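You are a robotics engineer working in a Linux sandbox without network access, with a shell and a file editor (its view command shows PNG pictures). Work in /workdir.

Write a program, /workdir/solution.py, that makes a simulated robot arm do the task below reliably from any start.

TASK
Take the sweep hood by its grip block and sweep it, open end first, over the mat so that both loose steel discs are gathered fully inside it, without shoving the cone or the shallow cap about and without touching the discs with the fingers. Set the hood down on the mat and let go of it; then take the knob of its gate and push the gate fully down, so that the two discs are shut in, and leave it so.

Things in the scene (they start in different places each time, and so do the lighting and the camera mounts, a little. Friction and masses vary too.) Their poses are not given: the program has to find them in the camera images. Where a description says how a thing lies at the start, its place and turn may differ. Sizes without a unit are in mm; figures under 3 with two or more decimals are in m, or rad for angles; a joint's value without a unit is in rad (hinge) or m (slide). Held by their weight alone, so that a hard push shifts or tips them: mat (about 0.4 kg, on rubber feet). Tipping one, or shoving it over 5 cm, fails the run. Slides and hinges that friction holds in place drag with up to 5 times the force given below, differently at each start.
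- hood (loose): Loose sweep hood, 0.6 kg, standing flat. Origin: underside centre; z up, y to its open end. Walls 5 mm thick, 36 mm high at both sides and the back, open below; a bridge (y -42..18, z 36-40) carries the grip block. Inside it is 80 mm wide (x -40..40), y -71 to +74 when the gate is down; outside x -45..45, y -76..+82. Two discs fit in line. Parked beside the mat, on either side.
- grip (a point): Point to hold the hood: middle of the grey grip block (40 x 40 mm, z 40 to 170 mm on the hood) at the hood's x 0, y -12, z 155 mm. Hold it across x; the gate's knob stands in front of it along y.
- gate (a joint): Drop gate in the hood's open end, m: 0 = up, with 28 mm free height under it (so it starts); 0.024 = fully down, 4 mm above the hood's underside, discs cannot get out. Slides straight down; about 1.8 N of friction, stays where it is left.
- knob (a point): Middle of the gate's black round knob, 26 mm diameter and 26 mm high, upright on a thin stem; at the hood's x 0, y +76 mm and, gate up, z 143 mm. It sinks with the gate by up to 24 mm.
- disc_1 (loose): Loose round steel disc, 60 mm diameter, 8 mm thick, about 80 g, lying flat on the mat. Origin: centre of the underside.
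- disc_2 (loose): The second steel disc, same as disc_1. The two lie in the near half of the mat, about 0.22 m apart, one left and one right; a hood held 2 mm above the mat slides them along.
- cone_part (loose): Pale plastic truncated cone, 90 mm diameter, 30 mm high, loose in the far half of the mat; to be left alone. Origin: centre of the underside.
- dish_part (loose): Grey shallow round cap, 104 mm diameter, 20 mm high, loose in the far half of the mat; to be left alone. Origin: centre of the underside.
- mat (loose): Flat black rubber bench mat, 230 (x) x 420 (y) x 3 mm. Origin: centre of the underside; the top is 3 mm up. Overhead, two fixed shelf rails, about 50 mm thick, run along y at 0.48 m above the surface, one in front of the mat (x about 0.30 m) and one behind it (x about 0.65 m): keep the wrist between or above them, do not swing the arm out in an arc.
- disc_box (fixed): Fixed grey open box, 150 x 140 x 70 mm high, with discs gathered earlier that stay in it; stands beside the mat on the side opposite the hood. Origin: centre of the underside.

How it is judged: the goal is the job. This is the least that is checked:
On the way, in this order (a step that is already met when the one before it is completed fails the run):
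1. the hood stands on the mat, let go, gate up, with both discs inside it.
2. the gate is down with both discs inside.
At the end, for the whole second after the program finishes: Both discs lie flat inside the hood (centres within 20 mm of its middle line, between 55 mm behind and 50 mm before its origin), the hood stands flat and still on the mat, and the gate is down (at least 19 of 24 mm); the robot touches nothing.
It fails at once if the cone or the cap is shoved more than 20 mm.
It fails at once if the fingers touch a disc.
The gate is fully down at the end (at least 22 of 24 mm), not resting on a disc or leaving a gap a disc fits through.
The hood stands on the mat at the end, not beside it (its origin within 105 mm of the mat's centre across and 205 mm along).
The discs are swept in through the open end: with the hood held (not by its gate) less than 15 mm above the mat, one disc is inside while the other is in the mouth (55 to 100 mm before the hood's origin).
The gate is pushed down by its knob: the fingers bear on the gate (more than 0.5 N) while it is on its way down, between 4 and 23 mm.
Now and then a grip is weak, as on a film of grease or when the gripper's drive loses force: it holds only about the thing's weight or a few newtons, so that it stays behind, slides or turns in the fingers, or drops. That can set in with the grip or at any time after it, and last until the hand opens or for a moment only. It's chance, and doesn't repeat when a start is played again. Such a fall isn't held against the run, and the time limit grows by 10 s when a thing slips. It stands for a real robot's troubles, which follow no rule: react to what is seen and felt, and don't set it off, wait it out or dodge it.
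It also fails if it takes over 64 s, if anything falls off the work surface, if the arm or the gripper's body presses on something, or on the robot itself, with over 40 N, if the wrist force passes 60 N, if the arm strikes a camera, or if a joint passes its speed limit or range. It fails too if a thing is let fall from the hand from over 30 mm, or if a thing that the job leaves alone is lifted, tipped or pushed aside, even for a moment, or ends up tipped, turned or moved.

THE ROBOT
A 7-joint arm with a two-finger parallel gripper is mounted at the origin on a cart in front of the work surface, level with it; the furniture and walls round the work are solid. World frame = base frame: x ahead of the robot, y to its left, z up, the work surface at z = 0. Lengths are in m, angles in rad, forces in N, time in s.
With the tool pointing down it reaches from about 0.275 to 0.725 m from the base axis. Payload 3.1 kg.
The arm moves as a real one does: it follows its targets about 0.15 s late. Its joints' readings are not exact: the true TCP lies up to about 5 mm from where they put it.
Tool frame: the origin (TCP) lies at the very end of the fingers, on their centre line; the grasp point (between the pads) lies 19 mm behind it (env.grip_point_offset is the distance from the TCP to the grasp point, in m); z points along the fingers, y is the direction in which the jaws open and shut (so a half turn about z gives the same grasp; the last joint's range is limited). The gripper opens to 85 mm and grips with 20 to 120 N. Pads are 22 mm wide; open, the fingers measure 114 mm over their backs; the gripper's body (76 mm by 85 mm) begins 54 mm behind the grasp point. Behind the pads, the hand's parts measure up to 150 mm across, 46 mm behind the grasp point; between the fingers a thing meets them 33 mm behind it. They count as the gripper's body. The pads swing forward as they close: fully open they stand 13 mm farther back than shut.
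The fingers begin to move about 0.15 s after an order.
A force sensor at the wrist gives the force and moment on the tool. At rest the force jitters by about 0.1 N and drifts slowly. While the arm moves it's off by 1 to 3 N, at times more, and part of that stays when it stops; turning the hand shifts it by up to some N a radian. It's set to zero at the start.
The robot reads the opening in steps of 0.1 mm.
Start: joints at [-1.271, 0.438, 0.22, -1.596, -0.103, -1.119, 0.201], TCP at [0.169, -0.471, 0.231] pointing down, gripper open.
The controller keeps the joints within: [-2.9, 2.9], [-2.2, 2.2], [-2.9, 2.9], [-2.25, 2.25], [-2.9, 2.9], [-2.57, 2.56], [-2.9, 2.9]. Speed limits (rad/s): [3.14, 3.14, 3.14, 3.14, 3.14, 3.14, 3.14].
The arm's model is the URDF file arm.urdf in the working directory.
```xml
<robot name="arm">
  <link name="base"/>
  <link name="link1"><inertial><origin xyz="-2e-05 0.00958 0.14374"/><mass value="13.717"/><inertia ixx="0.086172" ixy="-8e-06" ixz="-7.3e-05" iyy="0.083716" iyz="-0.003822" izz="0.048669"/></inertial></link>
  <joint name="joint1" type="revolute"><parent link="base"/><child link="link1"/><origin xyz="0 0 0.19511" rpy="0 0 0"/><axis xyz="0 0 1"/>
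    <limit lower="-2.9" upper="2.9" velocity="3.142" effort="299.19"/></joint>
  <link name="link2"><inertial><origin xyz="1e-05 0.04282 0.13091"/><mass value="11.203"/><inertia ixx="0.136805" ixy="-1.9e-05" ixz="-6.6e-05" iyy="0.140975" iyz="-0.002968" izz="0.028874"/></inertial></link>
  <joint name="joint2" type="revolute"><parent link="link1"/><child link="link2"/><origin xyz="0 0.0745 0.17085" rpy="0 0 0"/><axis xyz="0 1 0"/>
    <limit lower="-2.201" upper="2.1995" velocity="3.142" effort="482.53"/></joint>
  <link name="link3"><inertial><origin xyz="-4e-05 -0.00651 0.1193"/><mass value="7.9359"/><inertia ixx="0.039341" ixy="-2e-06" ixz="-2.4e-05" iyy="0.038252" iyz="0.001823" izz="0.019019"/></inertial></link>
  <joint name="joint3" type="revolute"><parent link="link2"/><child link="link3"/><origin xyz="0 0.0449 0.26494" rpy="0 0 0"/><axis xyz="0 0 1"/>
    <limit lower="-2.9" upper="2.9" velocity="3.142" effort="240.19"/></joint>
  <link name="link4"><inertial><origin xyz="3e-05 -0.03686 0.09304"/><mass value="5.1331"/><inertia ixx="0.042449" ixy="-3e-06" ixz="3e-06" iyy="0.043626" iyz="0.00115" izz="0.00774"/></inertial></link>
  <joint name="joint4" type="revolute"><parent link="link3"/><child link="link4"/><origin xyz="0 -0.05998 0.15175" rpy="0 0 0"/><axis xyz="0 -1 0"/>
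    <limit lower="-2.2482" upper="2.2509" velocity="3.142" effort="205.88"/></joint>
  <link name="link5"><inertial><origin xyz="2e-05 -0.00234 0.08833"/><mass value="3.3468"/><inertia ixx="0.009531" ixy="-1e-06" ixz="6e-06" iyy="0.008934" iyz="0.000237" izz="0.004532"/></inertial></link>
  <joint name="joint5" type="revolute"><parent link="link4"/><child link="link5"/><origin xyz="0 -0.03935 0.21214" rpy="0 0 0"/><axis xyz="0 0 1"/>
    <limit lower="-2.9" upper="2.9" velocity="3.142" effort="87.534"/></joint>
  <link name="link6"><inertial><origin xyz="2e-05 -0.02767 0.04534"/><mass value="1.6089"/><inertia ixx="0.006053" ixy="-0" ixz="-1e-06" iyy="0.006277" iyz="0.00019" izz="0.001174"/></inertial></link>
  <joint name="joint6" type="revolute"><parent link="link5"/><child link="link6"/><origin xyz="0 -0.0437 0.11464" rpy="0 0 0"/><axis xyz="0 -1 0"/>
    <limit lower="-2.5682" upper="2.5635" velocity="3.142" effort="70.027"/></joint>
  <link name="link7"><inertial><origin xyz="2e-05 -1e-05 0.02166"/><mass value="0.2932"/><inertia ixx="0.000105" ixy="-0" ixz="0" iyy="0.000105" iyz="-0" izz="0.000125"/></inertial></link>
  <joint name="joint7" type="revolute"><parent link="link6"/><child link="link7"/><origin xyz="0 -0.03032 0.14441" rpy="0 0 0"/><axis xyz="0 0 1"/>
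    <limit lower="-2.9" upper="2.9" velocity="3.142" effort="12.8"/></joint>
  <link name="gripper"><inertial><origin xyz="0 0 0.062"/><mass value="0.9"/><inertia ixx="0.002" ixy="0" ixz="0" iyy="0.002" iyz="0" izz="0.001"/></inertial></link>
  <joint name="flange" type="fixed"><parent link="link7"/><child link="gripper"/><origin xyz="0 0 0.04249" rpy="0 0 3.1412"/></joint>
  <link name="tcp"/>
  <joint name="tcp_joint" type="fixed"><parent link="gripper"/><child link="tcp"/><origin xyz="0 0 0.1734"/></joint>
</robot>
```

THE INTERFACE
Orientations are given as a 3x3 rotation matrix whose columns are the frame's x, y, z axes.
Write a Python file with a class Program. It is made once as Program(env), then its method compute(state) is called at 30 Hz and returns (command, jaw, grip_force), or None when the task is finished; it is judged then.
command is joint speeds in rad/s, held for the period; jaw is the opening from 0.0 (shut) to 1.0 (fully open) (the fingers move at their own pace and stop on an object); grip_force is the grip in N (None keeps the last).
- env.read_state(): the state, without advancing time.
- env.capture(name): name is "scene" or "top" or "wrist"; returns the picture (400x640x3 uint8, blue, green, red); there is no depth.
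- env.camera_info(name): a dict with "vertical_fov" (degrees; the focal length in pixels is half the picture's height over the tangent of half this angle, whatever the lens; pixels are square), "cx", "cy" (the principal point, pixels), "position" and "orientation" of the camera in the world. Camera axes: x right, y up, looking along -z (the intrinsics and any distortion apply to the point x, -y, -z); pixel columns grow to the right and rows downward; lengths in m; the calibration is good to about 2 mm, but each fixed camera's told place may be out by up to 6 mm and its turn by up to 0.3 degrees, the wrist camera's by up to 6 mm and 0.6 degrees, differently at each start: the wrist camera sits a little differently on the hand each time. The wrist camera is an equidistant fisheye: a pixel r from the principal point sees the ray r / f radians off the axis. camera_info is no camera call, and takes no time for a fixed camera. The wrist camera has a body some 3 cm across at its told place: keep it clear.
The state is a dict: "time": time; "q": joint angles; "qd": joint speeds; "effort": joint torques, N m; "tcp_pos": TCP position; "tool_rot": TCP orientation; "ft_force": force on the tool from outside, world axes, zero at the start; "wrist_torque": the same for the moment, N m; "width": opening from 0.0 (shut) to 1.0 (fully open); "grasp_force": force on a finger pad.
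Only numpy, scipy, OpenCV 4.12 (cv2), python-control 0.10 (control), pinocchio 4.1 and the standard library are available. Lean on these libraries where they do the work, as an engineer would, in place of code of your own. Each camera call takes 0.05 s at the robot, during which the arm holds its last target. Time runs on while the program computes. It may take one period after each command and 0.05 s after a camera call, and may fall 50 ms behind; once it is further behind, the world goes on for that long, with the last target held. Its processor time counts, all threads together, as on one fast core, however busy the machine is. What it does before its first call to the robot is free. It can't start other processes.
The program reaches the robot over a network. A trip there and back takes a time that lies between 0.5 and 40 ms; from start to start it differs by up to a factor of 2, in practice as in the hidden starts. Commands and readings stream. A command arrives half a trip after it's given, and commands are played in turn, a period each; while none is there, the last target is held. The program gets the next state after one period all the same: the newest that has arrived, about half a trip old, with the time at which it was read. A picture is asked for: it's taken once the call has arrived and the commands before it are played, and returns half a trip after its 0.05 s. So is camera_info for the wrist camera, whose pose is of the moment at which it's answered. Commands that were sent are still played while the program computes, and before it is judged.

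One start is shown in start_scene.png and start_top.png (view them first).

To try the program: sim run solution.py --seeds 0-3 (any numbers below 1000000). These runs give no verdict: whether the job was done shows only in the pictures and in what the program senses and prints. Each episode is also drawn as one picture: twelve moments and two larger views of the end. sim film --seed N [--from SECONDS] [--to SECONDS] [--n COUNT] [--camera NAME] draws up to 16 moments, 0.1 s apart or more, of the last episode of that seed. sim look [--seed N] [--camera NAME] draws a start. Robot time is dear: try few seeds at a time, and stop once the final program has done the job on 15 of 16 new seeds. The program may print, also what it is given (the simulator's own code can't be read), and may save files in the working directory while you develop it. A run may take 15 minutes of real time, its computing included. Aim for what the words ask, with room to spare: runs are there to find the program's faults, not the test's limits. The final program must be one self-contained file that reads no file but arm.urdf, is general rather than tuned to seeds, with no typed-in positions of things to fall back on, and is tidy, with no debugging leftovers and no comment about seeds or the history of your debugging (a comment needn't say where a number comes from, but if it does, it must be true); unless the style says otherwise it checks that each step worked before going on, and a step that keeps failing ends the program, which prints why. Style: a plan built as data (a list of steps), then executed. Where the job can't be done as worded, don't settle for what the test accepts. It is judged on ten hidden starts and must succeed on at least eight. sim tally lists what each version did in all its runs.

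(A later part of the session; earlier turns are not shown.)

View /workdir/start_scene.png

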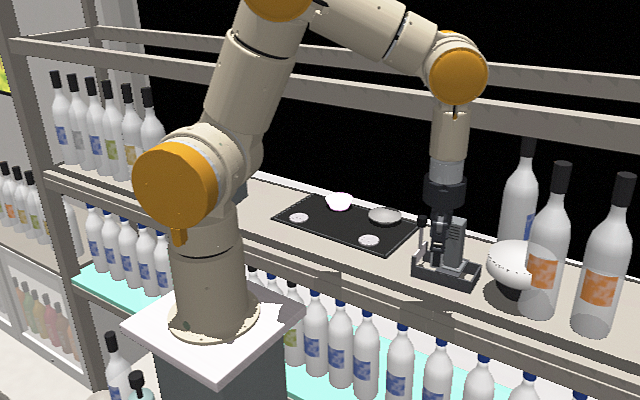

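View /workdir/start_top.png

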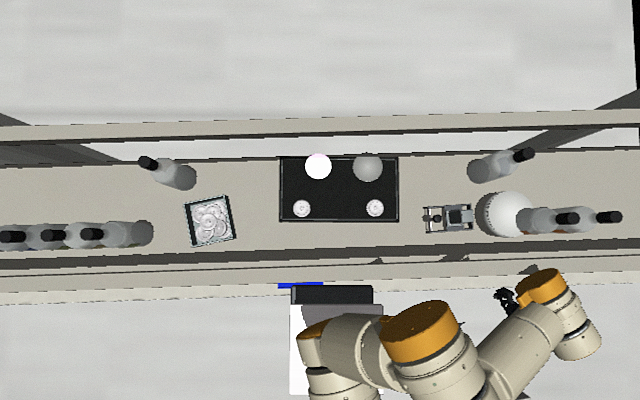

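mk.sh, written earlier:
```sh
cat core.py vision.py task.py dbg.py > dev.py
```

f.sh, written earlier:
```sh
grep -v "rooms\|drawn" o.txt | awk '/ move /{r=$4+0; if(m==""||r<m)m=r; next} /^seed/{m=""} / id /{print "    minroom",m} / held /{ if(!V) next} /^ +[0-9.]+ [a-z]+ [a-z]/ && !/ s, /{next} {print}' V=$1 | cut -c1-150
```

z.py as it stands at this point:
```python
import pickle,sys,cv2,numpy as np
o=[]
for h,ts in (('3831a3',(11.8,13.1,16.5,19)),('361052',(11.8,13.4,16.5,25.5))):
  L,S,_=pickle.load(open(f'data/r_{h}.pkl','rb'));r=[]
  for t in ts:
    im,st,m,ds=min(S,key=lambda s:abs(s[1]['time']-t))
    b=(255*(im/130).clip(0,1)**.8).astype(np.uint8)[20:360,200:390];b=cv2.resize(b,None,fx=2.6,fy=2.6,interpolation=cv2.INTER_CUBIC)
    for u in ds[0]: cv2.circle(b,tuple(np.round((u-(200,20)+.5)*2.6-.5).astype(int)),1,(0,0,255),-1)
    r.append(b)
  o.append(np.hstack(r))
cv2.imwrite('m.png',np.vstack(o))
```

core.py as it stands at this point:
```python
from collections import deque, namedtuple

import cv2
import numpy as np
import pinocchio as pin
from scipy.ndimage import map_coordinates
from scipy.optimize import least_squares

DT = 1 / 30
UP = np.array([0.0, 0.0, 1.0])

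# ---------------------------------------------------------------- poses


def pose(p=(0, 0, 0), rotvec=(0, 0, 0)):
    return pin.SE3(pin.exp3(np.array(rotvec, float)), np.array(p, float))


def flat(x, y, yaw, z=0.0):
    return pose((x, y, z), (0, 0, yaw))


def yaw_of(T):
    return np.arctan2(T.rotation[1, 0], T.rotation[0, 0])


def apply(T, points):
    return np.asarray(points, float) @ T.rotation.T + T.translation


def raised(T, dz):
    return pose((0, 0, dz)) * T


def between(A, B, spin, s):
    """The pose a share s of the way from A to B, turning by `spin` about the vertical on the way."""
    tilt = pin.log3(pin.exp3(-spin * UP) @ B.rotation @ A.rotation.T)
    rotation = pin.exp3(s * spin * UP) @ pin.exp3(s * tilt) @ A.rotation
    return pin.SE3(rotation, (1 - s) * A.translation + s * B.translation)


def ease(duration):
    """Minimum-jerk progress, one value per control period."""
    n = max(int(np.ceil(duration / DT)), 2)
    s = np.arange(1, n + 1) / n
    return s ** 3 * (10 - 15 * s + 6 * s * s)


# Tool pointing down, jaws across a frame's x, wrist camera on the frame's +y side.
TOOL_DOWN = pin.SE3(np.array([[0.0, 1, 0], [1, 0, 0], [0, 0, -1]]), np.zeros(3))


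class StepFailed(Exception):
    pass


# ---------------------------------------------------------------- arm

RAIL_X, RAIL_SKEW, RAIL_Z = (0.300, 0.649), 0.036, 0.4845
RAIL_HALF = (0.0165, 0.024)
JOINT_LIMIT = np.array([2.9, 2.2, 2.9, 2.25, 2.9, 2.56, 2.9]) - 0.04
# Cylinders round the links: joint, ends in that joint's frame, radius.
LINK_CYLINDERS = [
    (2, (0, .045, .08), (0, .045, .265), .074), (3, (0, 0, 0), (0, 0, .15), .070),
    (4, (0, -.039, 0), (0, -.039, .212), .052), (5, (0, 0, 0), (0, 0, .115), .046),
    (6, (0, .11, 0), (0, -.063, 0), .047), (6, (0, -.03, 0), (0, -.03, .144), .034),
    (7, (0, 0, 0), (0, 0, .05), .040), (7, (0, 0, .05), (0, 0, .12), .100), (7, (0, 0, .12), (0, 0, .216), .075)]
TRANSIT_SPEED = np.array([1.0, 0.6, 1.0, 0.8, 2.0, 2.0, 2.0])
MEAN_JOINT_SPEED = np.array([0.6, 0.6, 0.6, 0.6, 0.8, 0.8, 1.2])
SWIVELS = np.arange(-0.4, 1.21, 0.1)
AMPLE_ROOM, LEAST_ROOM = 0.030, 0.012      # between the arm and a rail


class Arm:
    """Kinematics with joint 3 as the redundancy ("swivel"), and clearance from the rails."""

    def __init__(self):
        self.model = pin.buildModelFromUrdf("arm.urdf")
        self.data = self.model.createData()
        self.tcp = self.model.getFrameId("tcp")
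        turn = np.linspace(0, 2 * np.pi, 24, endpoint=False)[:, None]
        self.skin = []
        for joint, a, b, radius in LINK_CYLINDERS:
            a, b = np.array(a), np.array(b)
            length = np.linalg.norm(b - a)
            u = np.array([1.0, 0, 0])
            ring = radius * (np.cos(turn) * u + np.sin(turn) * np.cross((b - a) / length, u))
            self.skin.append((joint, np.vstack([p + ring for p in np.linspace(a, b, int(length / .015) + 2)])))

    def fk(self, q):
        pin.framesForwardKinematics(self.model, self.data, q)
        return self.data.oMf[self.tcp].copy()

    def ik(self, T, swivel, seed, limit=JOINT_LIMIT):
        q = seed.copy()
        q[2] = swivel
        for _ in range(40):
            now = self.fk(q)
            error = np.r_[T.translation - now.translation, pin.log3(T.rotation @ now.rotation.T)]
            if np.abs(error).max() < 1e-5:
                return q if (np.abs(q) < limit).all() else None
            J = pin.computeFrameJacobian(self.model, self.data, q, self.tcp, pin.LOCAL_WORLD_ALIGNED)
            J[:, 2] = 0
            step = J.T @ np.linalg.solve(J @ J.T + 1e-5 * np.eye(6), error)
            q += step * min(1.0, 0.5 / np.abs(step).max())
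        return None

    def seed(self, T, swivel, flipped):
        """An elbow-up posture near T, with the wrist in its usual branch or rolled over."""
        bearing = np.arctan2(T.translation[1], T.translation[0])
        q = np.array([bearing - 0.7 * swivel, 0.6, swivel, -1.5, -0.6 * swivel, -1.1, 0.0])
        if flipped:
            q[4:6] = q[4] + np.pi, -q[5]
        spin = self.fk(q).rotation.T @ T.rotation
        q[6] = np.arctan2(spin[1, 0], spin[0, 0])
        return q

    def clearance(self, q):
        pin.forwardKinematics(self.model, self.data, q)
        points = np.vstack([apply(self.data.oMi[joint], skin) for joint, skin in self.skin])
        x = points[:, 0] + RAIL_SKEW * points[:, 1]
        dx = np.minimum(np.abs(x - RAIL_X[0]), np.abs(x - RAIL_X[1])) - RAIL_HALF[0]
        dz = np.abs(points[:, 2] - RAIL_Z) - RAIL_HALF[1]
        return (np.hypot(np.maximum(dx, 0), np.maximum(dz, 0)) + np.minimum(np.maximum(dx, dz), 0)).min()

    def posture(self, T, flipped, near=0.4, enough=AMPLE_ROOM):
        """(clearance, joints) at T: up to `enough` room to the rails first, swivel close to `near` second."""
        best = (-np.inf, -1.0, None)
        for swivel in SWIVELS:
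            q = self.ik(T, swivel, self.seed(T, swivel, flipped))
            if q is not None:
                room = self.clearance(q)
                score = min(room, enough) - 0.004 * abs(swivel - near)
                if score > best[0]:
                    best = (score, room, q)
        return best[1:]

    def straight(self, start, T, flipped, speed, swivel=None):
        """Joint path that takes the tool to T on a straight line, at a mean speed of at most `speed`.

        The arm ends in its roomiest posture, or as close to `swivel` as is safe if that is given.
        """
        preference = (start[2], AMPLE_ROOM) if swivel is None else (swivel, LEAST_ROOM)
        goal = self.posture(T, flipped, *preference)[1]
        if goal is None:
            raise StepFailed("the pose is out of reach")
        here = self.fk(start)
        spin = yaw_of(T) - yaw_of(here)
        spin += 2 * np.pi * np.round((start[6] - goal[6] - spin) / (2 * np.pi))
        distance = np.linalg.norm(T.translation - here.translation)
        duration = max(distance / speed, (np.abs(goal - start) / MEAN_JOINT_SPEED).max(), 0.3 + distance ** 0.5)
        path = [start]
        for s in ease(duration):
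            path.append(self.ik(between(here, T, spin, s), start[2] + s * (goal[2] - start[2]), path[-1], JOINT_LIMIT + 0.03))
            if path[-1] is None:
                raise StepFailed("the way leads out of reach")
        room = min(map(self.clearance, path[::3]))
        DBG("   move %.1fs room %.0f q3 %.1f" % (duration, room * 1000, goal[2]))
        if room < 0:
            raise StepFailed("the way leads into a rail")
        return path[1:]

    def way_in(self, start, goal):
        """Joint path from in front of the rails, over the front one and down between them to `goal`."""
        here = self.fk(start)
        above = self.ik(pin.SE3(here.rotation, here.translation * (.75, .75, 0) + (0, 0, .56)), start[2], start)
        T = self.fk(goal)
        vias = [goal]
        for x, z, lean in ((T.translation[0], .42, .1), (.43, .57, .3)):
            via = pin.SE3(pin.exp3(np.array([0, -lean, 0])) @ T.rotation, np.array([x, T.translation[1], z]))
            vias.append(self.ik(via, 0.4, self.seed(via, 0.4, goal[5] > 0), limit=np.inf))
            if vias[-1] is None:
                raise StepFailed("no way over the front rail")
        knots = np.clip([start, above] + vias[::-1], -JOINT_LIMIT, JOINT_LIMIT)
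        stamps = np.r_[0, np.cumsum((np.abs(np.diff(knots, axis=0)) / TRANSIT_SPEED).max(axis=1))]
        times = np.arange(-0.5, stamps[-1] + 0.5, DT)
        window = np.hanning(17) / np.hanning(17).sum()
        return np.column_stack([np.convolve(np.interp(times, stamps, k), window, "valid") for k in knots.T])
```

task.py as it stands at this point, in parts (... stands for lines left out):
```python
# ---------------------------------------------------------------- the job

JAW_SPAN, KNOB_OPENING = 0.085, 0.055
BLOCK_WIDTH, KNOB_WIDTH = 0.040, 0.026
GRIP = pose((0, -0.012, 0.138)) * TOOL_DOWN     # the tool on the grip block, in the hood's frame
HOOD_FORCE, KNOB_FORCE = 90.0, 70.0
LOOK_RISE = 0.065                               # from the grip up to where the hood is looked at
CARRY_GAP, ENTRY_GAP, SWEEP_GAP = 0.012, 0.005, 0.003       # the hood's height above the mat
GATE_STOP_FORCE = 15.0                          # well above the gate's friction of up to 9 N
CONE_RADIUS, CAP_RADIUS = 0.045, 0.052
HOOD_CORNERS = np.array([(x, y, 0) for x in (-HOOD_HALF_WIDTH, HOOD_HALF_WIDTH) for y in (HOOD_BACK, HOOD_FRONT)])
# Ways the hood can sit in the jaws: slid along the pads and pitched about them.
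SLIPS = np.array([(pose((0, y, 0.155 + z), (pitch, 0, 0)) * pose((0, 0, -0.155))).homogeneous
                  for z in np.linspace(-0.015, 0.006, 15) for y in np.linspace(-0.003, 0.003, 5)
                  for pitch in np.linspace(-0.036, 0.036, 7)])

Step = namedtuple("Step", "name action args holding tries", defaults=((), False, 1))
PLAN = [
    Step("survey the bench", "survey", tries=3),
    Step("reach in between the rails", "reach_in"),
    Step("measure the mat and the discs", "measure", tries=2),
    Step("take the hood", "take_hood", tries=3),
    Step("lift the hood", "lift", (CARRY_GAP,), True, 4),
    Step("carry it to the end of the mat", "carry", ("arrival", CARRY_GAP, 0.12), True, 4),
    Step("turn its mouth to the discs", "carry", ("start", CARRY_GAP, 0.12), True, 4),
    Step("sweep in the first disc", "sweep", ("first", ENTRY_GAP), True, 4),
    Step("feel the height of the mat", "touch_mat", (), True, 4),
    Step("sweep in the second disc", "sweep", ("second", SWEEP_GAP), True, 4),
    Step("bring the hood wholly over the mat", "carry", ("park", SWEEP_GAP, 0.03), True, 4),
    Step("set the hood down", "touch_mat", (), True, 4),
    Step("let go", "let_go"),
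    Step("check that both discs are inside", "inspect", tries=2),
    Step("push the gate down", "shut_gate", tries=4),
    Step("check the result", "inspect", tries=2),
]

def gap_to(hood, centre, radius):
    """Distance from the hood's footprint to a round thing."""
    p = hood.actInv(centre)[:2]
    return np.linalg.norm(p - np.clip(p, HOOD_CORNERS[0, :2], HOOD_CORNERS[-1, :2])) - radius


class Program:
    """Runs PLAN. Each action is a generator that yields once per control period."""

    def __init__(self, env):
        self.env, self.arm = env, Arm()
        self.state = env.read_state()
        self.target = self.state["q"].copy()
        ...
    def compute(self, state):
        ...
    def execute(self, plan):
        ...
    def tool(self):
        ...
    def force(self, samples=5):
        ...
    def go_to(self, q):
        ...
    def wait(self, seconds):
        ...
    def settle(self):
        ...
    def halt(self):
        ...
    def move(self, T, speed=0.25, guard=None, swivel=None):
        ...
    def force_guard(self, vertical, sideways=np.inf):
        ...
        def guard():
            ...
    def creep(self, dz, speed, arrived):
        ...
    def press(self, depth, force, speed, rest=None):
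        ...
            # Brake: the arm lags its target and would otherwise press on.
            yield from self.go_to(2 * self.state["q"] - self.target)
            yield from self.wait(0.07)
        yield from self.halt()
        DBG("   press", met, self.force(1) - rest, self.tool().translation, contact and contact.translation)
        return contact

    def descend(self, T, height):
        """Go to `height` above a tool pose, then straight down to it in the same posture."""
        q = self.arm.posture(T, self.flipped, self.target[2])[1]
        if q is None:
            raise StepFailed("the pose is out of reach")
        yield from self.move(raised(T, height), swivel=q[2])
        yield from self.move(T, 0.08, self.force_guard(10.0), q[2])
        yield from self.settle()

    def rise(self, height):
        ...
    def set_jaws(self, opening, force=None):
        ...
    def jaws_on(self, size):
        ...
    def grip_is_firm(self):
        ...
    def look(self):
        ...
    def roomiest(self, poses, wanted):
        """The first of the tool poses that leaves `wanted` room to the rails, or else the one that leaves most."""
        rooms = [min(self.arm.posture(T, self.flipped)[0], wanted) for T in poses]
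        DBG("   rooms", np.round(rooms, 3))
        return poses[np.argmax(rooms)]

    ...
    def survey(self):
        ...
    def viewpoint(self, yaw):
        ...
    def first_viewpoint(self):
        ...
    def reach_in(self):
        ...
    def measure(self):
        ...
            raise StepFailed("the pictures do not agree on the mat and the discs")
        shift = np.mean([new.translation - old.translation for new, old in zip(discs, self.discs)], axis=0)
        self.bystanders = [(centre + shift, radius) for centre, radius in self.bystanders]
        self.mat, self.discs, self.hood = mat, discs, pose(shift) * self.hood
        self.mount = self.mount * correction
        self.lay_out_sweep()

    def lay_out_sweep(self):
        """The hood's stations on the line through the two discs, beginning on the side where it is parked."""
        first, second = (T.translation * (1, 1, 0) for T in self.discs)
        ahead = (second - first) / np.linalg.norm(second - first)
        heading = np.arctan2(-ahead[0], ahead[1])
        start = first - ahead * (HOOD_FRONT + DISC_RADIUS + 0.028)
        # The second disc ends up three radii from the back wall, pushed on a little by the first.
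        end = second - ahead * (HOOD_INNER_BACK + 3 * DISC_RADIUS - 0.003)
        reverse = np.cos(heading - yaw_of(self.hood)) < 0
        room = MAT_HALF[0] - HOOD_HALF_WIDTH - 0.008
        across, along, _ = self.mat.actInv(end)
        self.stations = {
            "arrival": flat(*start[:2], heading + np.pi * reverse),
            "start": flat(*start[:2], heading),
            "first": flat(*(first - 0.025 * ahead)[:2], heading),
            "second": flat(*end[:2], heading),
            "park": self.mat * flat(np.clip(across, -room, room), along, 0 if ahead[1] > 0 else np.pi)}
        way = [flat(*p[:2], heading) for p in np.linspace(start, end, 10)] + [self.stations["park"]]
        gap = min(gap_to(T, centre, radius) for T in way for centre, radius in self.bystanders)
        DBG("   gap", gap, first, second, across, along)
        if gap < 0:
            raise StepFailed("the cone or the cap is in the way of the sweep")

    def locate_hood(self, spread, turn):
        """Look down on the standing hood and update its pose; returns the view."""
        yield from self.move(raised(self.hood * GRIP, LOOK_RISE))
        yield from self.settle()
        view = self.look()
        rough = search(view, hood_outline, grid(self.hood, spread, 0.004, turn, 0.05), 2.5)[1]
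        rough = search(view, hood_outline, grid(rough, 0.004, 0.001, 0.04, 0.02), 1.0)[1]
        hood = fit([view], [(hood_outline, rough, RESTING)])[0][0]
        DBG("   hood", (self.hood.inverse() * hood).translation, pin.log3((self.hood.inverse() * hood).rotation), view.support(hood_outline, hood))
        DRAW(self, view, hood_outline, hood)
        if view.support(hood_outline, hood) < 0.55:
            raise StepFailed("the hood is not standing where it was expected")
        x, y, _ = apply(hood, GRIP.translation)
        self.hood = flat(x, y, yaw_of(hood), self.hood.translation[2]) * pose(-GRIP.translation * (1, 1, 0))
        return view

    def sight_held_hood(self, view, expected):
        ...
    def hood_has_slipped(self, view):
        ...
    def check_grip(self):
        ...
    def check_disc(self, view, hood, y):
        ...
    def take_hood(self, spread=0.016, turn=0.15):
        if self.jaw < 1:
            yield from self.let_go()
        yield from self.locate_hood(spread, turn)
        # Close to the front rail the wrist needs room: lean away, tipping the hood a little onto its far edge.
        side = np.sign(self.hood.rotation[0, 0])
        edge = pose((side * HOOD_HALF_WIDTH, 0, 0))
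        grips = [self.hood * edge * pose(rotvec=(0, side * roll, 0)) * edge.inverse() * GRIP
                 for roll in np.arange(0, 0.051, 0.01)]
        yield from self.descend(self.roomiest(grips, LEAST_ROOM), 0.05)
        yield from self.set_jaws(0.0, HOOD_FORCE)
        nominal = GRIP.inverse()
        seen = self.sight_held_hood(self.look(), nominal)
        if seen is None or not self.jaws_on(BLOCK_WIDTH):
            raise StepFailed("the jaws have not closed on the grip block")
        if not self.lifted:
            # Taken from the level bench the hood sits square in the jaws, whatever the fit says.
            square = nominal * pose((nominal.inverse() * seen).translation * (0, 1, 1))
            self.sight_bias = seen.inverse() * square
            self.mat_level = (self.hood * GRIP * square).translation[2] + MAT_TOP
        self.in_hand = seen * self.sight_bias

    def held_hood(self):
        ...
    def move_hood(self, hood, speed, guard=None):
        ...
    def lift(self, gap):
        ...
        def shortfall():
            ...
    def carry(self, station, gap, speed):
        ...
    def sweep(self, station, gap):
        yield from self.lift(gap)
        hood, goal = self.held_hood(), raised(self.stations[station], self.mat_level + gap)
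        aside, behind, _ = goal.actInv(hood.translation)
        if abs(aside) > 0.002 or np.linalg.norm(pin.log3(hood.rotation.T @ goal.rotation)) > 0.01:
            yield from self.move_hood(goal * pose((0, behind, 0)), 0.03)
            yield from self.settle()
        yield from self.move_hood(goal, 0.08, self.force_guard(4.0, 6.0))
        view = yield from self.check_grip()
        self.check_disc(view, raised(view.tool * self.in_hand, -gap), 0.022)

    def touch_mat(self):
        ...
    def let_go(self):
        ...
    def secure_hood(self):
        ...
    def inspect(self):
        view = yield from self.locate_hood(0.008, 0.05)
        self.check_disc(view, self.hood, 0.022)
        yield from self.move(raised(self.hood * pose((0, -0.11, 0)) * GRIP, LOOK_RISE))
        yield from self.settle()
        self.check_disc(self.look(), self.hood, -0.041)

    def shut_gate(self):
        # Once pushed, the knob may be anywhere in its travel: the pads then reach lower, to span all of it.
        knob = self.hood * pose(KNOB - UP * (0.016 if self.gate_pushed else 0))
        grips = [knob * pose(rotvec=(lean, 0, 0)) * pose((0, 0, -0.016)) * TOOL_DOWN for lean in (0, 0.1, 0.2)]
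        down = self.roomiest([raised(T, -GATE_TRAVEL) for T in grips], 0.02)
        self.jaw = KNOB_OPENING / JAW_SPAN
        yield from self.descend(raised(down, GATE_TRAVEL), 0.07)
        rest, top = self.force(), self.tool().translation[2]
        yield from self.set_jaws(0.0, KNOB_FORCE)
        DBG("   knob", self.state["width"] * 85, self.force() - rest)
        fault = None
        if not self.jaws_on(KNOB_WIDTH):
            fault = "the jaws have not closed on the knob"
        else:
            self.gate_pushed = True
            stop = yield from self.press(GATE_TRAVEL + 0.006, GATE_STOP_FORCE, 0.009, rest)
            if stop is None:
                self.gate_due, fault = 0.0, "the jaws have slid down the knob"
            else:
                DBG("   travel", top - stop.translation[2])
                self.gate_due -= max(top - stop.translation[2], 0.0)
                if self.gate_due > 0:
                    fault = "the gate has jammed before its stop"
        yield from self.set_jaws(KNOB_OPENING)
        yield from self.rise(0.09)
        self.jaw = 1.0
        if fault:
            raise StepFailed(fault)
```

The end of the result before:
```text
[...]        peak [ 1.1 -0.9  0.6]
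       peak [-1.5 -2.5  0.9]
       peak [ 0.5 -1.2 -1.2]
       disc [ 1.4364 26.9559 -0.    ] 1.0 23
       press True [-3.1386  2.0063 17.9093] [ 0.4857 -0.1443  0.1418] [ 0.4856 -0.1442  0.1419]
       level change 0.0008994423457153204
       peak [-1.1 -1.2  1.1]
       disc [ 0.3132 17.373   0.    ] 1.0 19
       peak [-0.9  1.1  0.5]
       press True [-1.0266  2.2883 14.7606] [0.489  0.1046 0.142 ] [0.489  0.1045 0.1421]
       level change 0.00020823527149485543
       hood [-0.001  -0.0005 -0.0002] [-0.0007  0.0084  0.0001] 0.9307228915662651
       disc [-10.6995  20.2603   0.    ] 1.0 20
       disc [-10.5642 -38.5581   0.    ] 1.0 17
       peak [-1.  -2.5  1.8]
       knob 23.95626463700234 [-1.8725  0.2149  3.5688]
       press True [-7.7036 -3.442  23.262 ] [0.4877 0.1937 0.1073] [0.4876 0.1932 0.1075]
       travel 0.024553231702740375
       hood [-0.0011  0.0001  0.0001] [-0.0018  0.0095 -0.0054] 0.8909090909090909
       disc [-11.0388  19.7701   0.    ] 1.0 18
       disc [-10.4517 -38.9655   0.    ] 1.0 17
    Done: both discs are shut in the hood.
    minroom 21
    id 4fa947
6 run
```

```bash
cd /workdir; awk '/^seed 4:/,/id 361052/' o.txt | grep -B3 -A2 "room 1[0-9]" | cut -c1-120; cat > t6.py <<'E'
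exec(open('core.py').read()+open('vision.py').read())
import pickle,sys
A=Arm()
for h in sys.argv[1:]:
    L,S,info=pickle.load(open(f'data/r_{h}.pkl','rb'));m=pin.SE3(S[-1][2]);o=[]
    for k in (1,-1):
        im,st,_,_=S[k];T=A.fk(st['q']);v=View(im,info,T*m,T,.085)
        M=search(v,mat_outline,grid(flat(.548,0,0),.024,.003,.08,.01),1.5,.5)[1];M=fit([v],[(mat_outline,M,ON_PLANE)])[0][0]
        o.append(np.r_[M.translation[:2]*1000,yaw_of(M)*1000])
    print(h,(o[1]-o[0]).round(1),'min clearance',round(1000*min(A.clearance(st['q']) for st,_,_ in L[5::2])))
E
python3 t6.py 3831a3 361052 a0654f b199a7 749adf 4fa947; ls pics | tail -3; sim film --seed 8 --from 10 --to 36 --n 16 --camera scene
```

```text
    10.5 lift the hood
       held [ 0.2378  1.6884 -0.4435] [ 0.0138 -0.0034  0.0002] 0.88 [ 5.5426  2.0026 -6.3785] 38.57745901639344 91.3596
    11.8 carry it to the end of the mat
       move 1.2s room 11 q3 0.5
       peak [-0.9  1.4  1.2]
       held [ 0.0709  0.2491 -0.3701] [ 0.0043 -0.0006 -0.0003] 0.93 [ 5.256   2.8412 -5.8269] 38.57745901639344 91.4911
    13.4 turn its mouth to the discs
       move 2.6s room 11 q3 0.4
       peak [-6.1 -2.  -1. ]
       held [ 0.0812  1.3221 -0.7671] [0.0117 0.0044 0.0014] 0.92 [-0.6488  0.6838 -6.2572] 38.57745901639344 91.4817345
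    16.5 sweep in the first disc
       held [ 0.1032  1.3049 -0.6031] [0.0107 0.0041 0.0005] 0.91 [-0.3958  0.9508 -5.8382] 38.57745901639344 91.3871347
       move 1.4s room 11 q3 0.5
       peak [ 0.9  1.5 -1.3]
       held [ 0.0512  1.1892 -0.8719] [0.0116 0.0044 0.0001] 0.88 [-0.2925  1.0852 -6.2596] 38.57745901639344 91.3726294
--
       knob 23.731323185011707 [-2.4515 -0.3267  2.1257]
       press True [-8.3486  0.5046 22.0973] [ 0.4904 -0.1936  0.1098] [ 0.4903 -0.1934  0.11  ]
       travel 0.024165903215646184
       move 0.6s room 19 q3 0.5
    38.2 check the result
       move 0.6s room 59 q3 0.6
3831a3 [ 0.1  0.4 -1.6] min clearance 19
361052 [-0.4  1.1 -0.2] min clearance 10
a0654f [ 0.2 -0.7 -0. ] min clearance 12
b199a7 [-0.6  0.3  1.2] min clearance 18
749adf [ 0.3  0.3 -1.7] min clearance 19
4fa947 [0.3 0.5 0.2] min clearance 21
look_6.png
look_7.png
look_8.png
picture: /workdir/pics/part_0_8.png
```

View /workdir/pics/part_0_8.png

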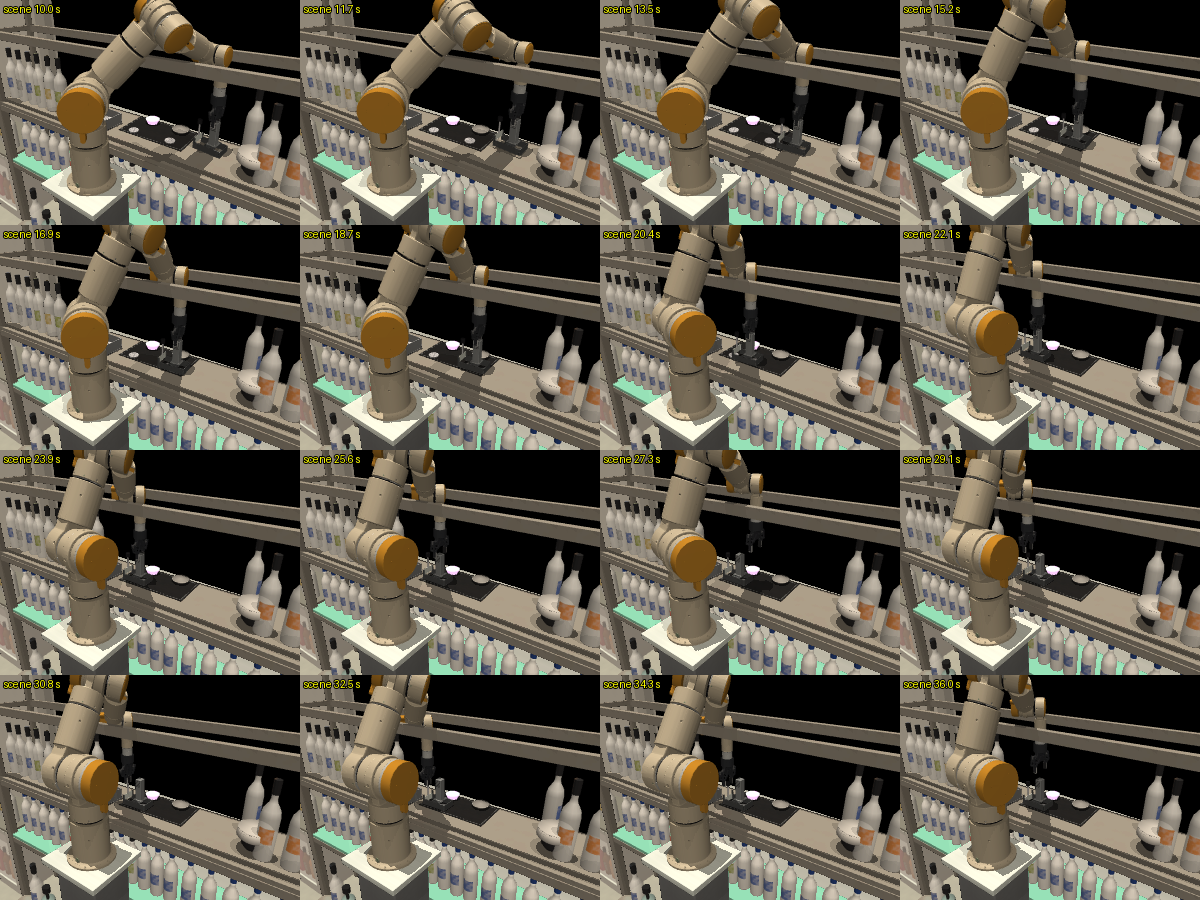

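```bash
cd /workdir; cat > mc.py <<'E'
exec(open('core.py').read()+open('vision.py').read()+open('task.py').read())
import sys
def DBG(*a):pass
np.set_printoptions(precision=3,suppress=True,linewidth=200)
rng=np.random.default_rng(int(sys.argv[1]));U=rng.uniform;A=Arm();res=[]
q0=np.array([-1.2706,  0.4453,  0.2206, -1.6017, -0.1017, -1.1194,  0.2013])
for it in range(150):
    p=Program.__new__(Program);p.arm=A;side=rng.choice([-1,1])
    p.hood=flat(U(.40,.55),U(.31,.45),U(-.36,.36)) if side>0 else flat(U(.385,.55),-U(.29,.42),U(-.36,.36))
    p.mat=flat(U(.535,.555),U(-.01,.01),U(-.05,.05));p.bystanders=[(np.array([1.,0,0]),.05)]
    p.discs=[p.mat*pose((U(-.083,-.04),s*U(.1,.135),.003)) for s in (side,-side)]
    if hasattr(p,'choose_wrist'): p.choose_wrist()
    else:
        u,r=(A.posture(p.hood*GRIP,f)[0] for f in (0,1));p.flipped=u<.02 and r>u
    p.lay_out_sweep();rooms={};name='in'
    try:
        P=A.way_in(q0,A.posture(p.first_viewpoint(),p.flipped)[1]);rooms['in']=min(map(A.clearance,P[::2]));q=P[-1]
        def mv(n,T,sw=None):
            global q,name
            name=n;P=A.straight(q,T,p.flipped,.2,sw);q=P[-1];rooms[n]=min(map(A.clearance,P[::3]))
        def vert(n,dz):
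            global q,name
            name=n;q=A.ik(raised(A.fk(q),dz),q[2],q,JOINT_LIMIT+.03)
            if q is None: raise StepFailed('ik')
            rooms[n]=A.clearance(q)
        mv('v',p.viewpoint(0));mv('look',raised(p.hood*GRIP,LOOK_RISE))
        e=pose((.045,0,0));g=p.roomiest([p.hood*e*pose(rotvec=(0,r,0))*e.inverse()*GRIP for r in np.arange(0,.051,.01)],LEAST_ROOM)
        sw=A.posture(g,p.flipped,q[2])[1][2];mv('hov',raised(g,.05),sw);mv('grip',g,sw);vert('lift',.017)
        S=lambda n,z:raised(p.stations[n],z)*GRIP
        mv('arr',S('arrival',.015));mv('start',S('start',.015));vert('low',-.008);mv('first',S('first',.008));vert('t',-.008);vert('u',.006)
        mv('second',S('second',.006));mv('park',S('park',.006));vert('sd',-.005);mv('rise',raised(A.fk(q),.05),q[2])
        H=raised(p.stations['park'],.003);mv('l2',raised(H*GRIP,LOOK_RISE));mv('l3',raised(H*pose((0,-.11,0))*GRIP,LOOK_RISE))
        for low in (0,.016):
            gs=[H*pose(KNOB-UP*low)*pose(rotvec=(l,0,0))*pose((0,0,-.016))*TOOL_DOWN for l in LEANS] if 'LEANS' in globals() else [H*pose(KNOB-UP*low)*pose(rotvec=(l,0,0))*pose((0,0,-.016))*TOOL_DOWN for l in (0,.1,.2)]
            d=p.roomiest([raised(T,-.024) for T in gs],.02);sw=A.posture(d,p.flipped,q[2])[1][2]
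            mv('kh',raised(d,.094),sw);mv('k',raised(d,.024),sw);vert('push%d'%(low>0),-.024);mv('kr',raised(A.fk(q),.09),q[2])
        n=min(rooms,key=rooms.get);r=rooms[n]
    except StepFailed as e: n,r=name+' '+str(e),-1
    res.append(r)
    if r<.008: print(n,round(r*1000),p.flipped,p.hood.translation[:2],round(yaw_of(p.hood),2),p.stations['start'].translation[:2],p.stations['park'].translation[:2])
print(np.percentile(res,[0,5,25,50]))
E
OMP_NUM_THREADS=1 python3 mc.py 0
```

```text
start the way leads into a rail -1000 True [0.451 0.365] 0.28 [0.517 0.27 ] [ 0.473 -0.11 ]
start the way leads into a rail -1000 True [0.445 0.404] -0.22 [0.513 0.272] [ 0.487 -0.118]
grip 2 False [ 0.52  -0.418] 0.25 [ 0.485 -0.259] [0.494 0.108]
grip 3 False [ 0.543 -0.383] 0.35 [ 0.51  -0.263] [0.488 0.104]
grip 5 False [ 0.545 -0.377] 0.02 [ 0.468 -0.245] [0.498 0.113]
low 4 True [0.405 0.319] -0.34 [0.511 0.245] [ 0.487 -0.116]
low 7 True [0.439 0.379] 0.2 [0.505 0.259] [ 0.487 -0.102]
low 6 True [0.43  0.446] -0.15 [0.507 0.255] [ 0.492 -0.106]
[-1.     0.008  0.016  0.021]
```

```bash
cd /workdir; python3 - <<'E'
s=open('core.py').read()
s=s.replace("SWIVELS = np.arange(-0.4, 1.21, 0.1)","SWIVELS = np.arange(-0.3, 1.21, 0.05)")
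open('core.py','w').write(s)
s=open('task.py').read()
a=s.index("    def lay_out_sweep");b=s.index("    def locate_hood")
s=s[:a]+'''    def lay_out_sweep(self):
        """The hood's stations along the line through the two discs, from the side on which it is parked."""
        first, second = (T.translation * (1, 1, 0) for T in self.discs)
        ahead = (second - first) / np.linalg.norm(second - first)
        heading = np.arctan2(-ahead[0], ahead[1])
        # The run-up to the first disc slants in from the robot's side if the arm needs that to clear the rails.
        run_up = pose((0, -HOOD_FRONT - DISC_RADIUS - 0.028, 0))
        starts = [flat(*first[:2], heading - np.sign(ahead[1]) * slant) * run_up for slant in (0, 0.1, 0.2, 0.3)]
        start = self.roomiest([raised(T, MAT_TOP) * GRIP for T in starts], 0.018) * GRIP.inverse()
        start = raised(start, -MAT_TOP)
        reverse = np.cos(heading - yaw_of(self.hood)) < 0
        # The second disc ends up three radii from the back wall, pushed on a little by the first.
        end = second - ahead * (HOOD_INNER_BACK + 3 * DISC_RADIUS - 0.003)
        margin = MAT_HALF[0] - HOOD_HALF_WIDTH - 0.008
        across, along, _ = self.mat.actInv(end)
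        self.stations = {
            "arrival": start * flat(0, 0, np.pi * reverse),
            "start": start,
            "first": start * run_up.inverse() * pose((0, -FRONT_DISC_Y, 0)),
            "second": flat(*end[:2], heading),
            "park": self.mat * flat(np.clip(across, -margin, margin), along, 0 if ahead[1] > 0 else np.pi)}
        way = [flat(*p[:2], heading) for p in np.linspace(first, end, 8)] + list(self.stations.values())
        gap = min(gap_to(T, centre, radius) for T in way for centre, radius in self.bystanders)
        DBG("   gap", gap, first, second, across, along, "slant", yaw_of(start) - heading)
        if gap < 0:
            raise StepFailed("the cone or the cap is in the way of the sweep")

'''+s[b:]
a=s.index("        # Close to the front rail");b=s.index("        yield from self.descend(self.roomiest(grips")
s=s[:a]+'''        # Close to a rail the arm needs room: lean sideways, tipping the hood a little onto one edge.
        grips = [tipped(self.hood, side * roll) * GRIP for roll in np.arange(0, 0.051, 0.01) for side in (1, -1)]
'''+s[b:]
s=s.replace('''class Program:''','''def tipped(hood, roll):
    """The hood rolled onto the lower edge of one side wall."""
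    edge = pose((np.copysign(HOOD_HALF_WIDTH, roll), 0, 0))
    return hood * edge * pose(rotvec=(0, roll, 0)) * edge.inverse()


class Program:''')
s=s.replace('''        rooms = [min(self.arm.posture(T, self.flipped)[0], wanted) for T in poses]
        DBG("   rooms", np.round(rooms, 3))
''','''        rooms = []
        for T in poses:
            rooms.append(self.arm.posture(T, self.flipped)[0])
            if rooms[-1] >= wanted:
                break
        DBG("   rooms", np.round(rooms, 3))
''')
s=s.replace("hood), -gap), 0.022)","XX").replace("-gap), 0.022)","-gap), FRONT_DISC_Y)").replace("self.hood, 0.022)","self.hood, FRONT_DISC_Y)").replace("self.hood, -0.041)","self.hood, BACK_DISC_Y)")
s=s.replace("CONE_RADIUS, CAP_RADIUS =","FRONT_DISC_Y, BACK_DISC_Y = 0.023, -0.041       # where gathered discs lie in the hood\nCONE_RADIUS, CAP_RADIUS =")
s=s.replace("0.012, 0.005, 0.003  ","0.013, 0.006, 0.003  ")
s=s.replace('''    def descend(self, T, height):
        """Go to `height` above a tool pose, then straight down to it in the same posture."""
        q = self.arm.posture(T, self.flipped, self.target[2])[1]''','''    def descend(self, T, height, further=0.0):
        """Go to `height` above a tool pose, then straight down to it in a posture that allows going `further`."""
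        q = self.arm.posture(raised(T, -further), self.flipped, self.target[2])[1]''').replace("GATE_TRAVEL), 0.07)","GATE_TRAVEL), 0.07, GATE_TRAVEL)")
open('task.py','w').write(s)
s=open('mc.py').read()
s=s.replace("e=pose((.045,0,0));g=p.roomiest([p.hood*e*pose(rotvec=(0,r,0))*e.inverse()*GRIP for r in np.arange(0,.051,.01)],LEAST_ROOM)","g=p.roomiest([tipped(p.hood,r*s)*GRIP for r in np.arange(0,.051,.01) for s in (1,-1)],LEAST_ROOM)")
s=s.replace("range(150)","range(200)")
open('mc.py','w').write(s)
E
for i in 0 1 2; do OMP_NUM_THREADS=1 python3 mc.py $i > mc$i.txt & done; wait; cat mc?.txt
```

```text
[0.008 0.013 0.018 0.021]
grip 7 False [ 0.544 -0.419] -0.33 [ 0.51  -0.257] [0.495 0.111]
grip 4 False [ 0.536 -0.419] 0.18 [ 0.491 -0.269] [0.502 0.089]
[0.004 0.012 0.018 0.021]
grip 6 False [ 0.546 -0.402] 0.22 [ 0.496 -0.257] [0.485 0.128]
grip 2 False [ 0.54  -0.418] 0.35 [ 0.463 -0.257] [0.476 0.113]
low 3 False [0.524 0.36 ] -0.34 [0.425 0.259] [ 0.502 -0.119]
[0.002 0.012 0.017 0.021]
```

```bash
cd /workdir; python3 - <<'E'
s=open('task.py').read()
s=s.replace("slants in from the robot's side if","slants in from one side if")
s=s.replace("heading - np.sign(ahead[1]) * slant) * run_up for slant in (0, 0.1, 0.2, 0.3)]","heading + slant) * run_up for slant in (0, 0.1, -0.1, 0.2, -0.2, 0.3, -0.3)]")
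open('task.py','w').write(s)
E
OMP_NUM_THREADS=1 python3 mc.py 2; sh mk.sh; cat dev.py - > emu.py <<'E'
_c=Program.compute;EV={}
_D=DBG
def DBG(*a):
    for k in ('sweep in the second','turn its','push the gate'):
        if k in str(a[0]) and k not in EV: EV[k]=float(a[0].split()[0])
    if 'knob' in str(a[0]) and 'knob' not in EV: EV['knob']=LOG[-1][0]['time']
    _D(*a)
def comp(s,st):
    r=_c(s,st)
    if r is None: return r
    t=st['time'];j=r[1]
    if 2.6<t-EV.get('sweep in the second',99)<3.3 and j==0: j=.0402/.085
    if 0.8<t-EV.get('knob',99)<4 and j==0 and s.gate_due>.01: j=.027/.085
    return r[0],j,r[2]
Program.compute=comp
E
sim run emu.py --seeds 9-10 > o.txt; sh f.sh 1
```

```text
grip 6 False [ 0.546 -0.402] 0.22 [ 0.496 -0.257] [0.485 0.128]
grip 2 False [ 0.54  -0.418] 0.35 [ 0.463 -0.257] [0.476 0.113]
[0.002 0.013 0.018 0.021]
seed 9: ran (53.43 s, 1.82 s of it while the program computed)
  peaks (forces smoothed over 0.04 s; joint_speed as a share of its limit): {'wrist_N': 24.79, 'joint_speed': 0.68}
  printed:
       hood [ 0.4018 -0.3542  0.    ] 0.29000000000000004 0.01829318223939004 -0.014918311453521113 False
       support [0.75 1.   0.88 0.9 ] [-0.0017 -0.0004  0.001 ] [-0.0037  0.0037  0.0006]
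       gap 0.034332175179048414 [ 0.4923 -0.1325  0.    ] [0.4907 0.1253 0.    ] -0.052197360065452586 0.11845838080542914 slant 0.0
       hood [0.0003 0.0026 0.0016] [0.0029 0.005  0.003 ] 0.9487951807228916
       peak [ 1.1  0.5 -0.8]
       held [0.7529 0.4169 0.8851] [ 0.0033  0.0007 -0.0002] 0.90 [-5.2996  0.292   3.5311] 38.57745901639344 92.20456123352051 z -2.1 [-0.027  -0.585
       held [-0.2673 -0.0845 -0.2746] [ 0.0014  0.0042 -0.0011] 0.88 [-4.6636  0.816  -5.9136] 38.57745901639344 90.90312480926514 z 13.6 [-0.2366 -0.
       peak [-1.7  1.8 -1. ]
       held [-0.4443 -0.6441 -0.2671] [-0.0043  0.0071  0.0038] 0.89 [-4.6103  1.4997 -5.9631] 38.57745901639344 90.9895670413971 z 13.1 [-0.2704 -0.5
       held [-0.4262 -0.2461 -0.4575] [ 0.0007  0.0068 -0.0031] 0.87 [-4.4495  1.6604 -6.0972] 38.57745901639344 90.96691489219666 z 5.2 [ 0.0192  1.4
       peak [0.7 1.  0.9]
       held [-0.8603 -0.773  -0.3037] [-0.0043  0.0099  0.0017] 0.82 [-4.2957  1.857  -5.9359] 38.57745901639344 90.9572160243988 z 5.8 [-0.7379  0.41
       disc [-0.0741 24.2021  0.    ] 1.0 23
       press True [-0.6353  2.3309 13.3053] [ 0.4931 -0.1676  0.1423] [ 0.4929 -0.1675  0.1424]
       held [-0.8425 -0.5493 -0.583 ] [-0.0013  0.0082  0.0049] 0.85 [-5.071   4.3733  7.3914] 38.57745901639344 92.83987998962402 z 1.3 [ 0.0008  0.0
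       level change 0.0014563474783248235
       held [-0.3924 -0.7028 -0.728 ] [-0.0013  0.0028  0.0039] 0.87 [-4.0948  1.7042 -6.2359] 38.57745901639344 91.03874087333679 z 5.2 [ 0.172  -3.5
    21.0 s, sweep in the second disc: the grip has given way
       peak [-0.9 -1.2  0.8]
       held [-1.4362 -5.9999 -4.4714] [-0.0077  0.0074  0.0053] 0.90 [-3.4377  2.5254 -0.2021] 40.152049180327865 0.7259804382920265 z 3.5 [ 1.9501 -2
       press True [-0.5315  2.8318 13.5082] [ 0.4927 -0.0426  0.1462] [ 0.4926 -0.0425  0.1461]
       hood [-0.0011 -0.0044 -0.0007] [-0.0013  0.0082  0.0071] 0.8898809523809523
       peak [-0.7 -0.5 -1.6]
       held [-0.8604 -0.0013 -0.5472] [ 0.0001  0.0127 -0.0006] 0.87 [-4.8472  1.8966  5.1154] 38.464988290398125 92.1286404132843 z 0.5 [ 0.2642 -0.6
       held [ 0.0767 -0.365  -1.0751] [-0.0022 -0.0016  0.0007] 0.89 [-4.6766  1.7002 -5.931 ] 38.464988290398125 91.11300587654114 z 5.2 [-0.257  -3.
       peak [ 1.1 -1.6  0.7]
       held [ 0.0879 -0.6334 -0.8815] [-0.004  -0.0019  0.0002] 0.89 [-4.5012  0.5919 -6.1634] 38.464988290398125 91.0925030708313 z 2.9 [-0.5888  0.0
       disc [ 0.4045 17.6282  0.    ] 1.0 21
       peak [-0.1  0.2  0.2]
       held [-0.1033 -0.5753 -0.8403] [-0.004   0.      0.0039] 0.87 [-4.4902  0.9266 -5.9135] 38.464988290398125 91.1017119884491 z 2.9 [ 0.0815  0.1
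       press True [-0.4461  1.0133 12.5762] [0.4925 0.0972 0.1443] [0.4923 0.0972 0.1444]
       held [-0.3111 -0.786  -0.7989] [-0.0058  0.0007  0.002 ] 0.88 [-5.1899  1.9956  6.7541] 38.464988290398125 92.75943160057068 z 0.4 [ 0.0149 -0.
       level change 0.0005385873027202448
       hood [ 0.0008 -0.0006 -0.0016] [-0.0019  0.0061  0.    ] 0.891566265060241
       disc [-2.7552 18.2941  0.    ] 1.0 19
       disc [ -3.7636 -40.3556   0.    ] 1.0 17
       peak [ 0.7 -1.6  1.7]
       knob 23.843793911007023 [1.0787 0.0807 1.9323]
       press False [-0.3404  0.1331  0.1032] [0.4921 0.1858 0.1028] None
    43.2 s, push the gate down: the jaws have slid down the knob
       peak [ 0.5 -0.8 -0.8]
       knob 24.181206088992973 [-1.3949 -1.2476  1.6423]
       press True [-5.6723 -5.4845 18.6082] [0.4923 0.1867 0.1015] [0.4922 0.1858 0.1017]
       travel 0.01554462400322884
       hood [-0.0013 -0.0003 -0.0022] [-0.0031  0.0078 -0.0026] 0.8571428571428571
       disc [-2.8717 18.389   0.    ] 1.0 19
       disc [ -3.5955 -39.769    0.    ] 1.0 17
    Done: both discs are shut in the hood.
    minroom 14
    id abadf0
seed 10: ran (55.97 s, 1.67 s of it while the program computed)
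  peaks (forces smoothed over 0.04 s; joint_speed as a share of its limit): {'wrist_N': 23.25, 'joint_speed': 0.7}
  printed:
       hood [0.4386 0.3457 0.    ] 0.23999999999999996 0.0048525569497035945 0.051476952053197425 True
       support [1.   0.75 0.91 0.92] [0.0019 0.0014 0.0074] [ 0.0012 -0.0068 -0.0005]
       gap 0.03159727018904835 [0.4942 0.1216 0.    ] [ 0.485  -0.1369  0.    ] -0.05515397631180971 -0.11429844752590324 slant -6.183185307179587
       hood [ 0.0032 -0.0006  0.0014] [-0.0048  0.003   0.0059] 0.9667673716012085
       peak [ 0.6  0.6 -1.5]
       held [-1.1672 -1.0478  1.2704] [-0.0083  0.0065 -0.0004] 0.89 [ 4.0317 -1.1309  6.469 ] 38.57745901639344 93.1609833240509 z -2.6 [-0.0748 -0.6
       held [ 0.1144 -0.0467 -0.1563] [ 0.0005 -0.0007  0.0016] 0.91 [ 3.2093 -0.9994 -5.2497] 38.57745901639344 91.36756896972656 z 13.8 [ 1.6682 -1.
       peak [-0.8  2.2 -0.7]
       held [ 0.1341  0.0165 -0.2237] [ 0.0017 -0.0006  0.0012] 0.90 [ 3.0184 -1.3091 -4.9897] 38.57745901639344 91.30902528762817 z 12.6 [-0.6582  0.
       peak [-3.5  3.3 -1.7]
       held [ 0.2575  0.0137 -0.8433] [ 0.0046 -0.002  -0.0011] 0.89 [-0.0397 -0.0939 -5.5518] 38.57745901639344 91.46003007888794 z 13.3 [-0.0755 -0.
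       held [ 0.2293 -0.0461 -0.5277] [ 0.0021 -0.001  -0.0001] 0.90 [-0.3308  0.3792 -4.8998] 38.57745901639344 91.42818331718445 z 4.7 [-0.2972  2.3
       peak [ 1.  1. -1.]
       held [ 0.2215 -0.0889 -0.6473] [ 0.003  -0.0005  0.0003] 0.89 [-0.49    0.142  -5.5621] 38.57745901639344 91.41090631484985 z 5.8 [ 0.7952  0.2
       disc [-1.9455 24.246  -0.    ] 1.0 23
       press True [-0.171   2.0702  8.4642] [0.4924 0.1558 0.1429] [0.4922 0.1554 0.1433]
       held [ 0.3219  0.7429 -0.5666] [ 0.0085 -0.0011  0.0003] 0.89 [-0.7449  2.3774  3.2671] 38.57745901639344 92.47334718704224 z 1.9 [ 0.0322 -0.3
       level change 0.002247006877820759
       held [ 0.2221 -0.0448 -0.6488] [ 0.0035 -0.0006  0.0002] 0.89 [-0.3599  0.2614 -5.4051] 38.57745901639344 91.34475231170654 z 4.9 [-0.708  -4.0
    23.9 s, sweep in the second disc: the grip has given way
       peak [-0.3  1.1  0.5]
       held [ 2.4017 -0.1769 -5.2806] [ 0.0122 -0.0114 -0.0048] 0.90 [ 0.8145 -0.1055 -0.4038] 40.152049180327865 0.7078317739069462 z 3.5 [-0.5963 -2
       press True [-1.8389 -0.7303 10.6533] [0.4949 0.1215 0.1472] [0.4949 0.1215 0.1472]
       hood [ 0.0018 -0.0001 -0.0005] [ 0.0012 -0.0095  0.002 ] 0.9397590361445783
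       peak [-0.7 -0.9 -1.4]
       held [ 0.7125  0.5721 -2.1262] [ 0.006  -0.0016 -0.0056] 0.88 [0.9254 0.0183 7.3389] 38.35251756440281 91.68498873710632 z 0.4 [-0.1361 -0.6318
       held [-0.362  -0.2409 -0.2503] [-0.0007  0.0022  0.0013] 0.88 [-0.2878  0.2767 -5.0263] 38.35251756440281 90.80346465110779 z 3.5 [ 0.8144 -0.7
       peak [-0.9  1.3 -0.8]
       held [-0.7501 -0.8623  0.0086] [-0.0066  0.011  -0.0017] 0.87 [ 0.1908  1.2308 -5.0567] 38.35251756440281 90.87574481964111 z 2.9 [ 0.276   0.0
       disc [-0.1815 17.4637 -0.    ] 1.0 21
       press True [-1.433   2.8702  8.4128] [ 0.4874 -0.1108  0.1462] [ 0.4871 -0.111   0.1465]
       held [-0.1754 -0.1655  0.029 ] [-0.0013  0.0016 -0.0008] 0.87 [-1.2273  4.2719  3.3964] 38.35251756440281 92.04071402549744 z -0.7 [-0.0062 -0.
       level change -0.0003423019011970785
       hood [-0.0009 -0.0008 -0.0008] [-0.0019 -0.0046  0.0029] 0.9156626506024096
       disc [ 2.2334 18.3994  0.    ] 1.0 21
       disc [  1.9347 -39.3929   0.    ] 1.0 17
       peak [1.1 1.9 2.3]
       knob 23.843793911007023 [-1.2067  0.2224  3.4942]
       press False [ 0.3193 -0.0847 -0.4295] [ 0.4848 -0.2001  0.1034] None
    46.5 s, push the gate down: the jaws have slid down the knob
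       peak [-0.6  1.   1.1]
       knob 24.181206088992973 [-0.4299  0.7546  3.2692]
       press True [-3.8846  1.32   22.6308] [ 0.4849 -0.2006  0.1011] [ 0.4848 -0.2003  0.1012]
       travel 0.016691958015783326
       hood [ 0.0007 -0.0003 -0.0012] [-0.0015 -0.0053 -0.0026] 0.9036144578313253
       disc [ 2.3494 18.7169  0.    ] 1.0 21
       disc [  1.7851 -39.4429   0.    ] 1.0 17
    Done: both discs are shut in the hood.
    minroom 24
    id f66568
2 run
```

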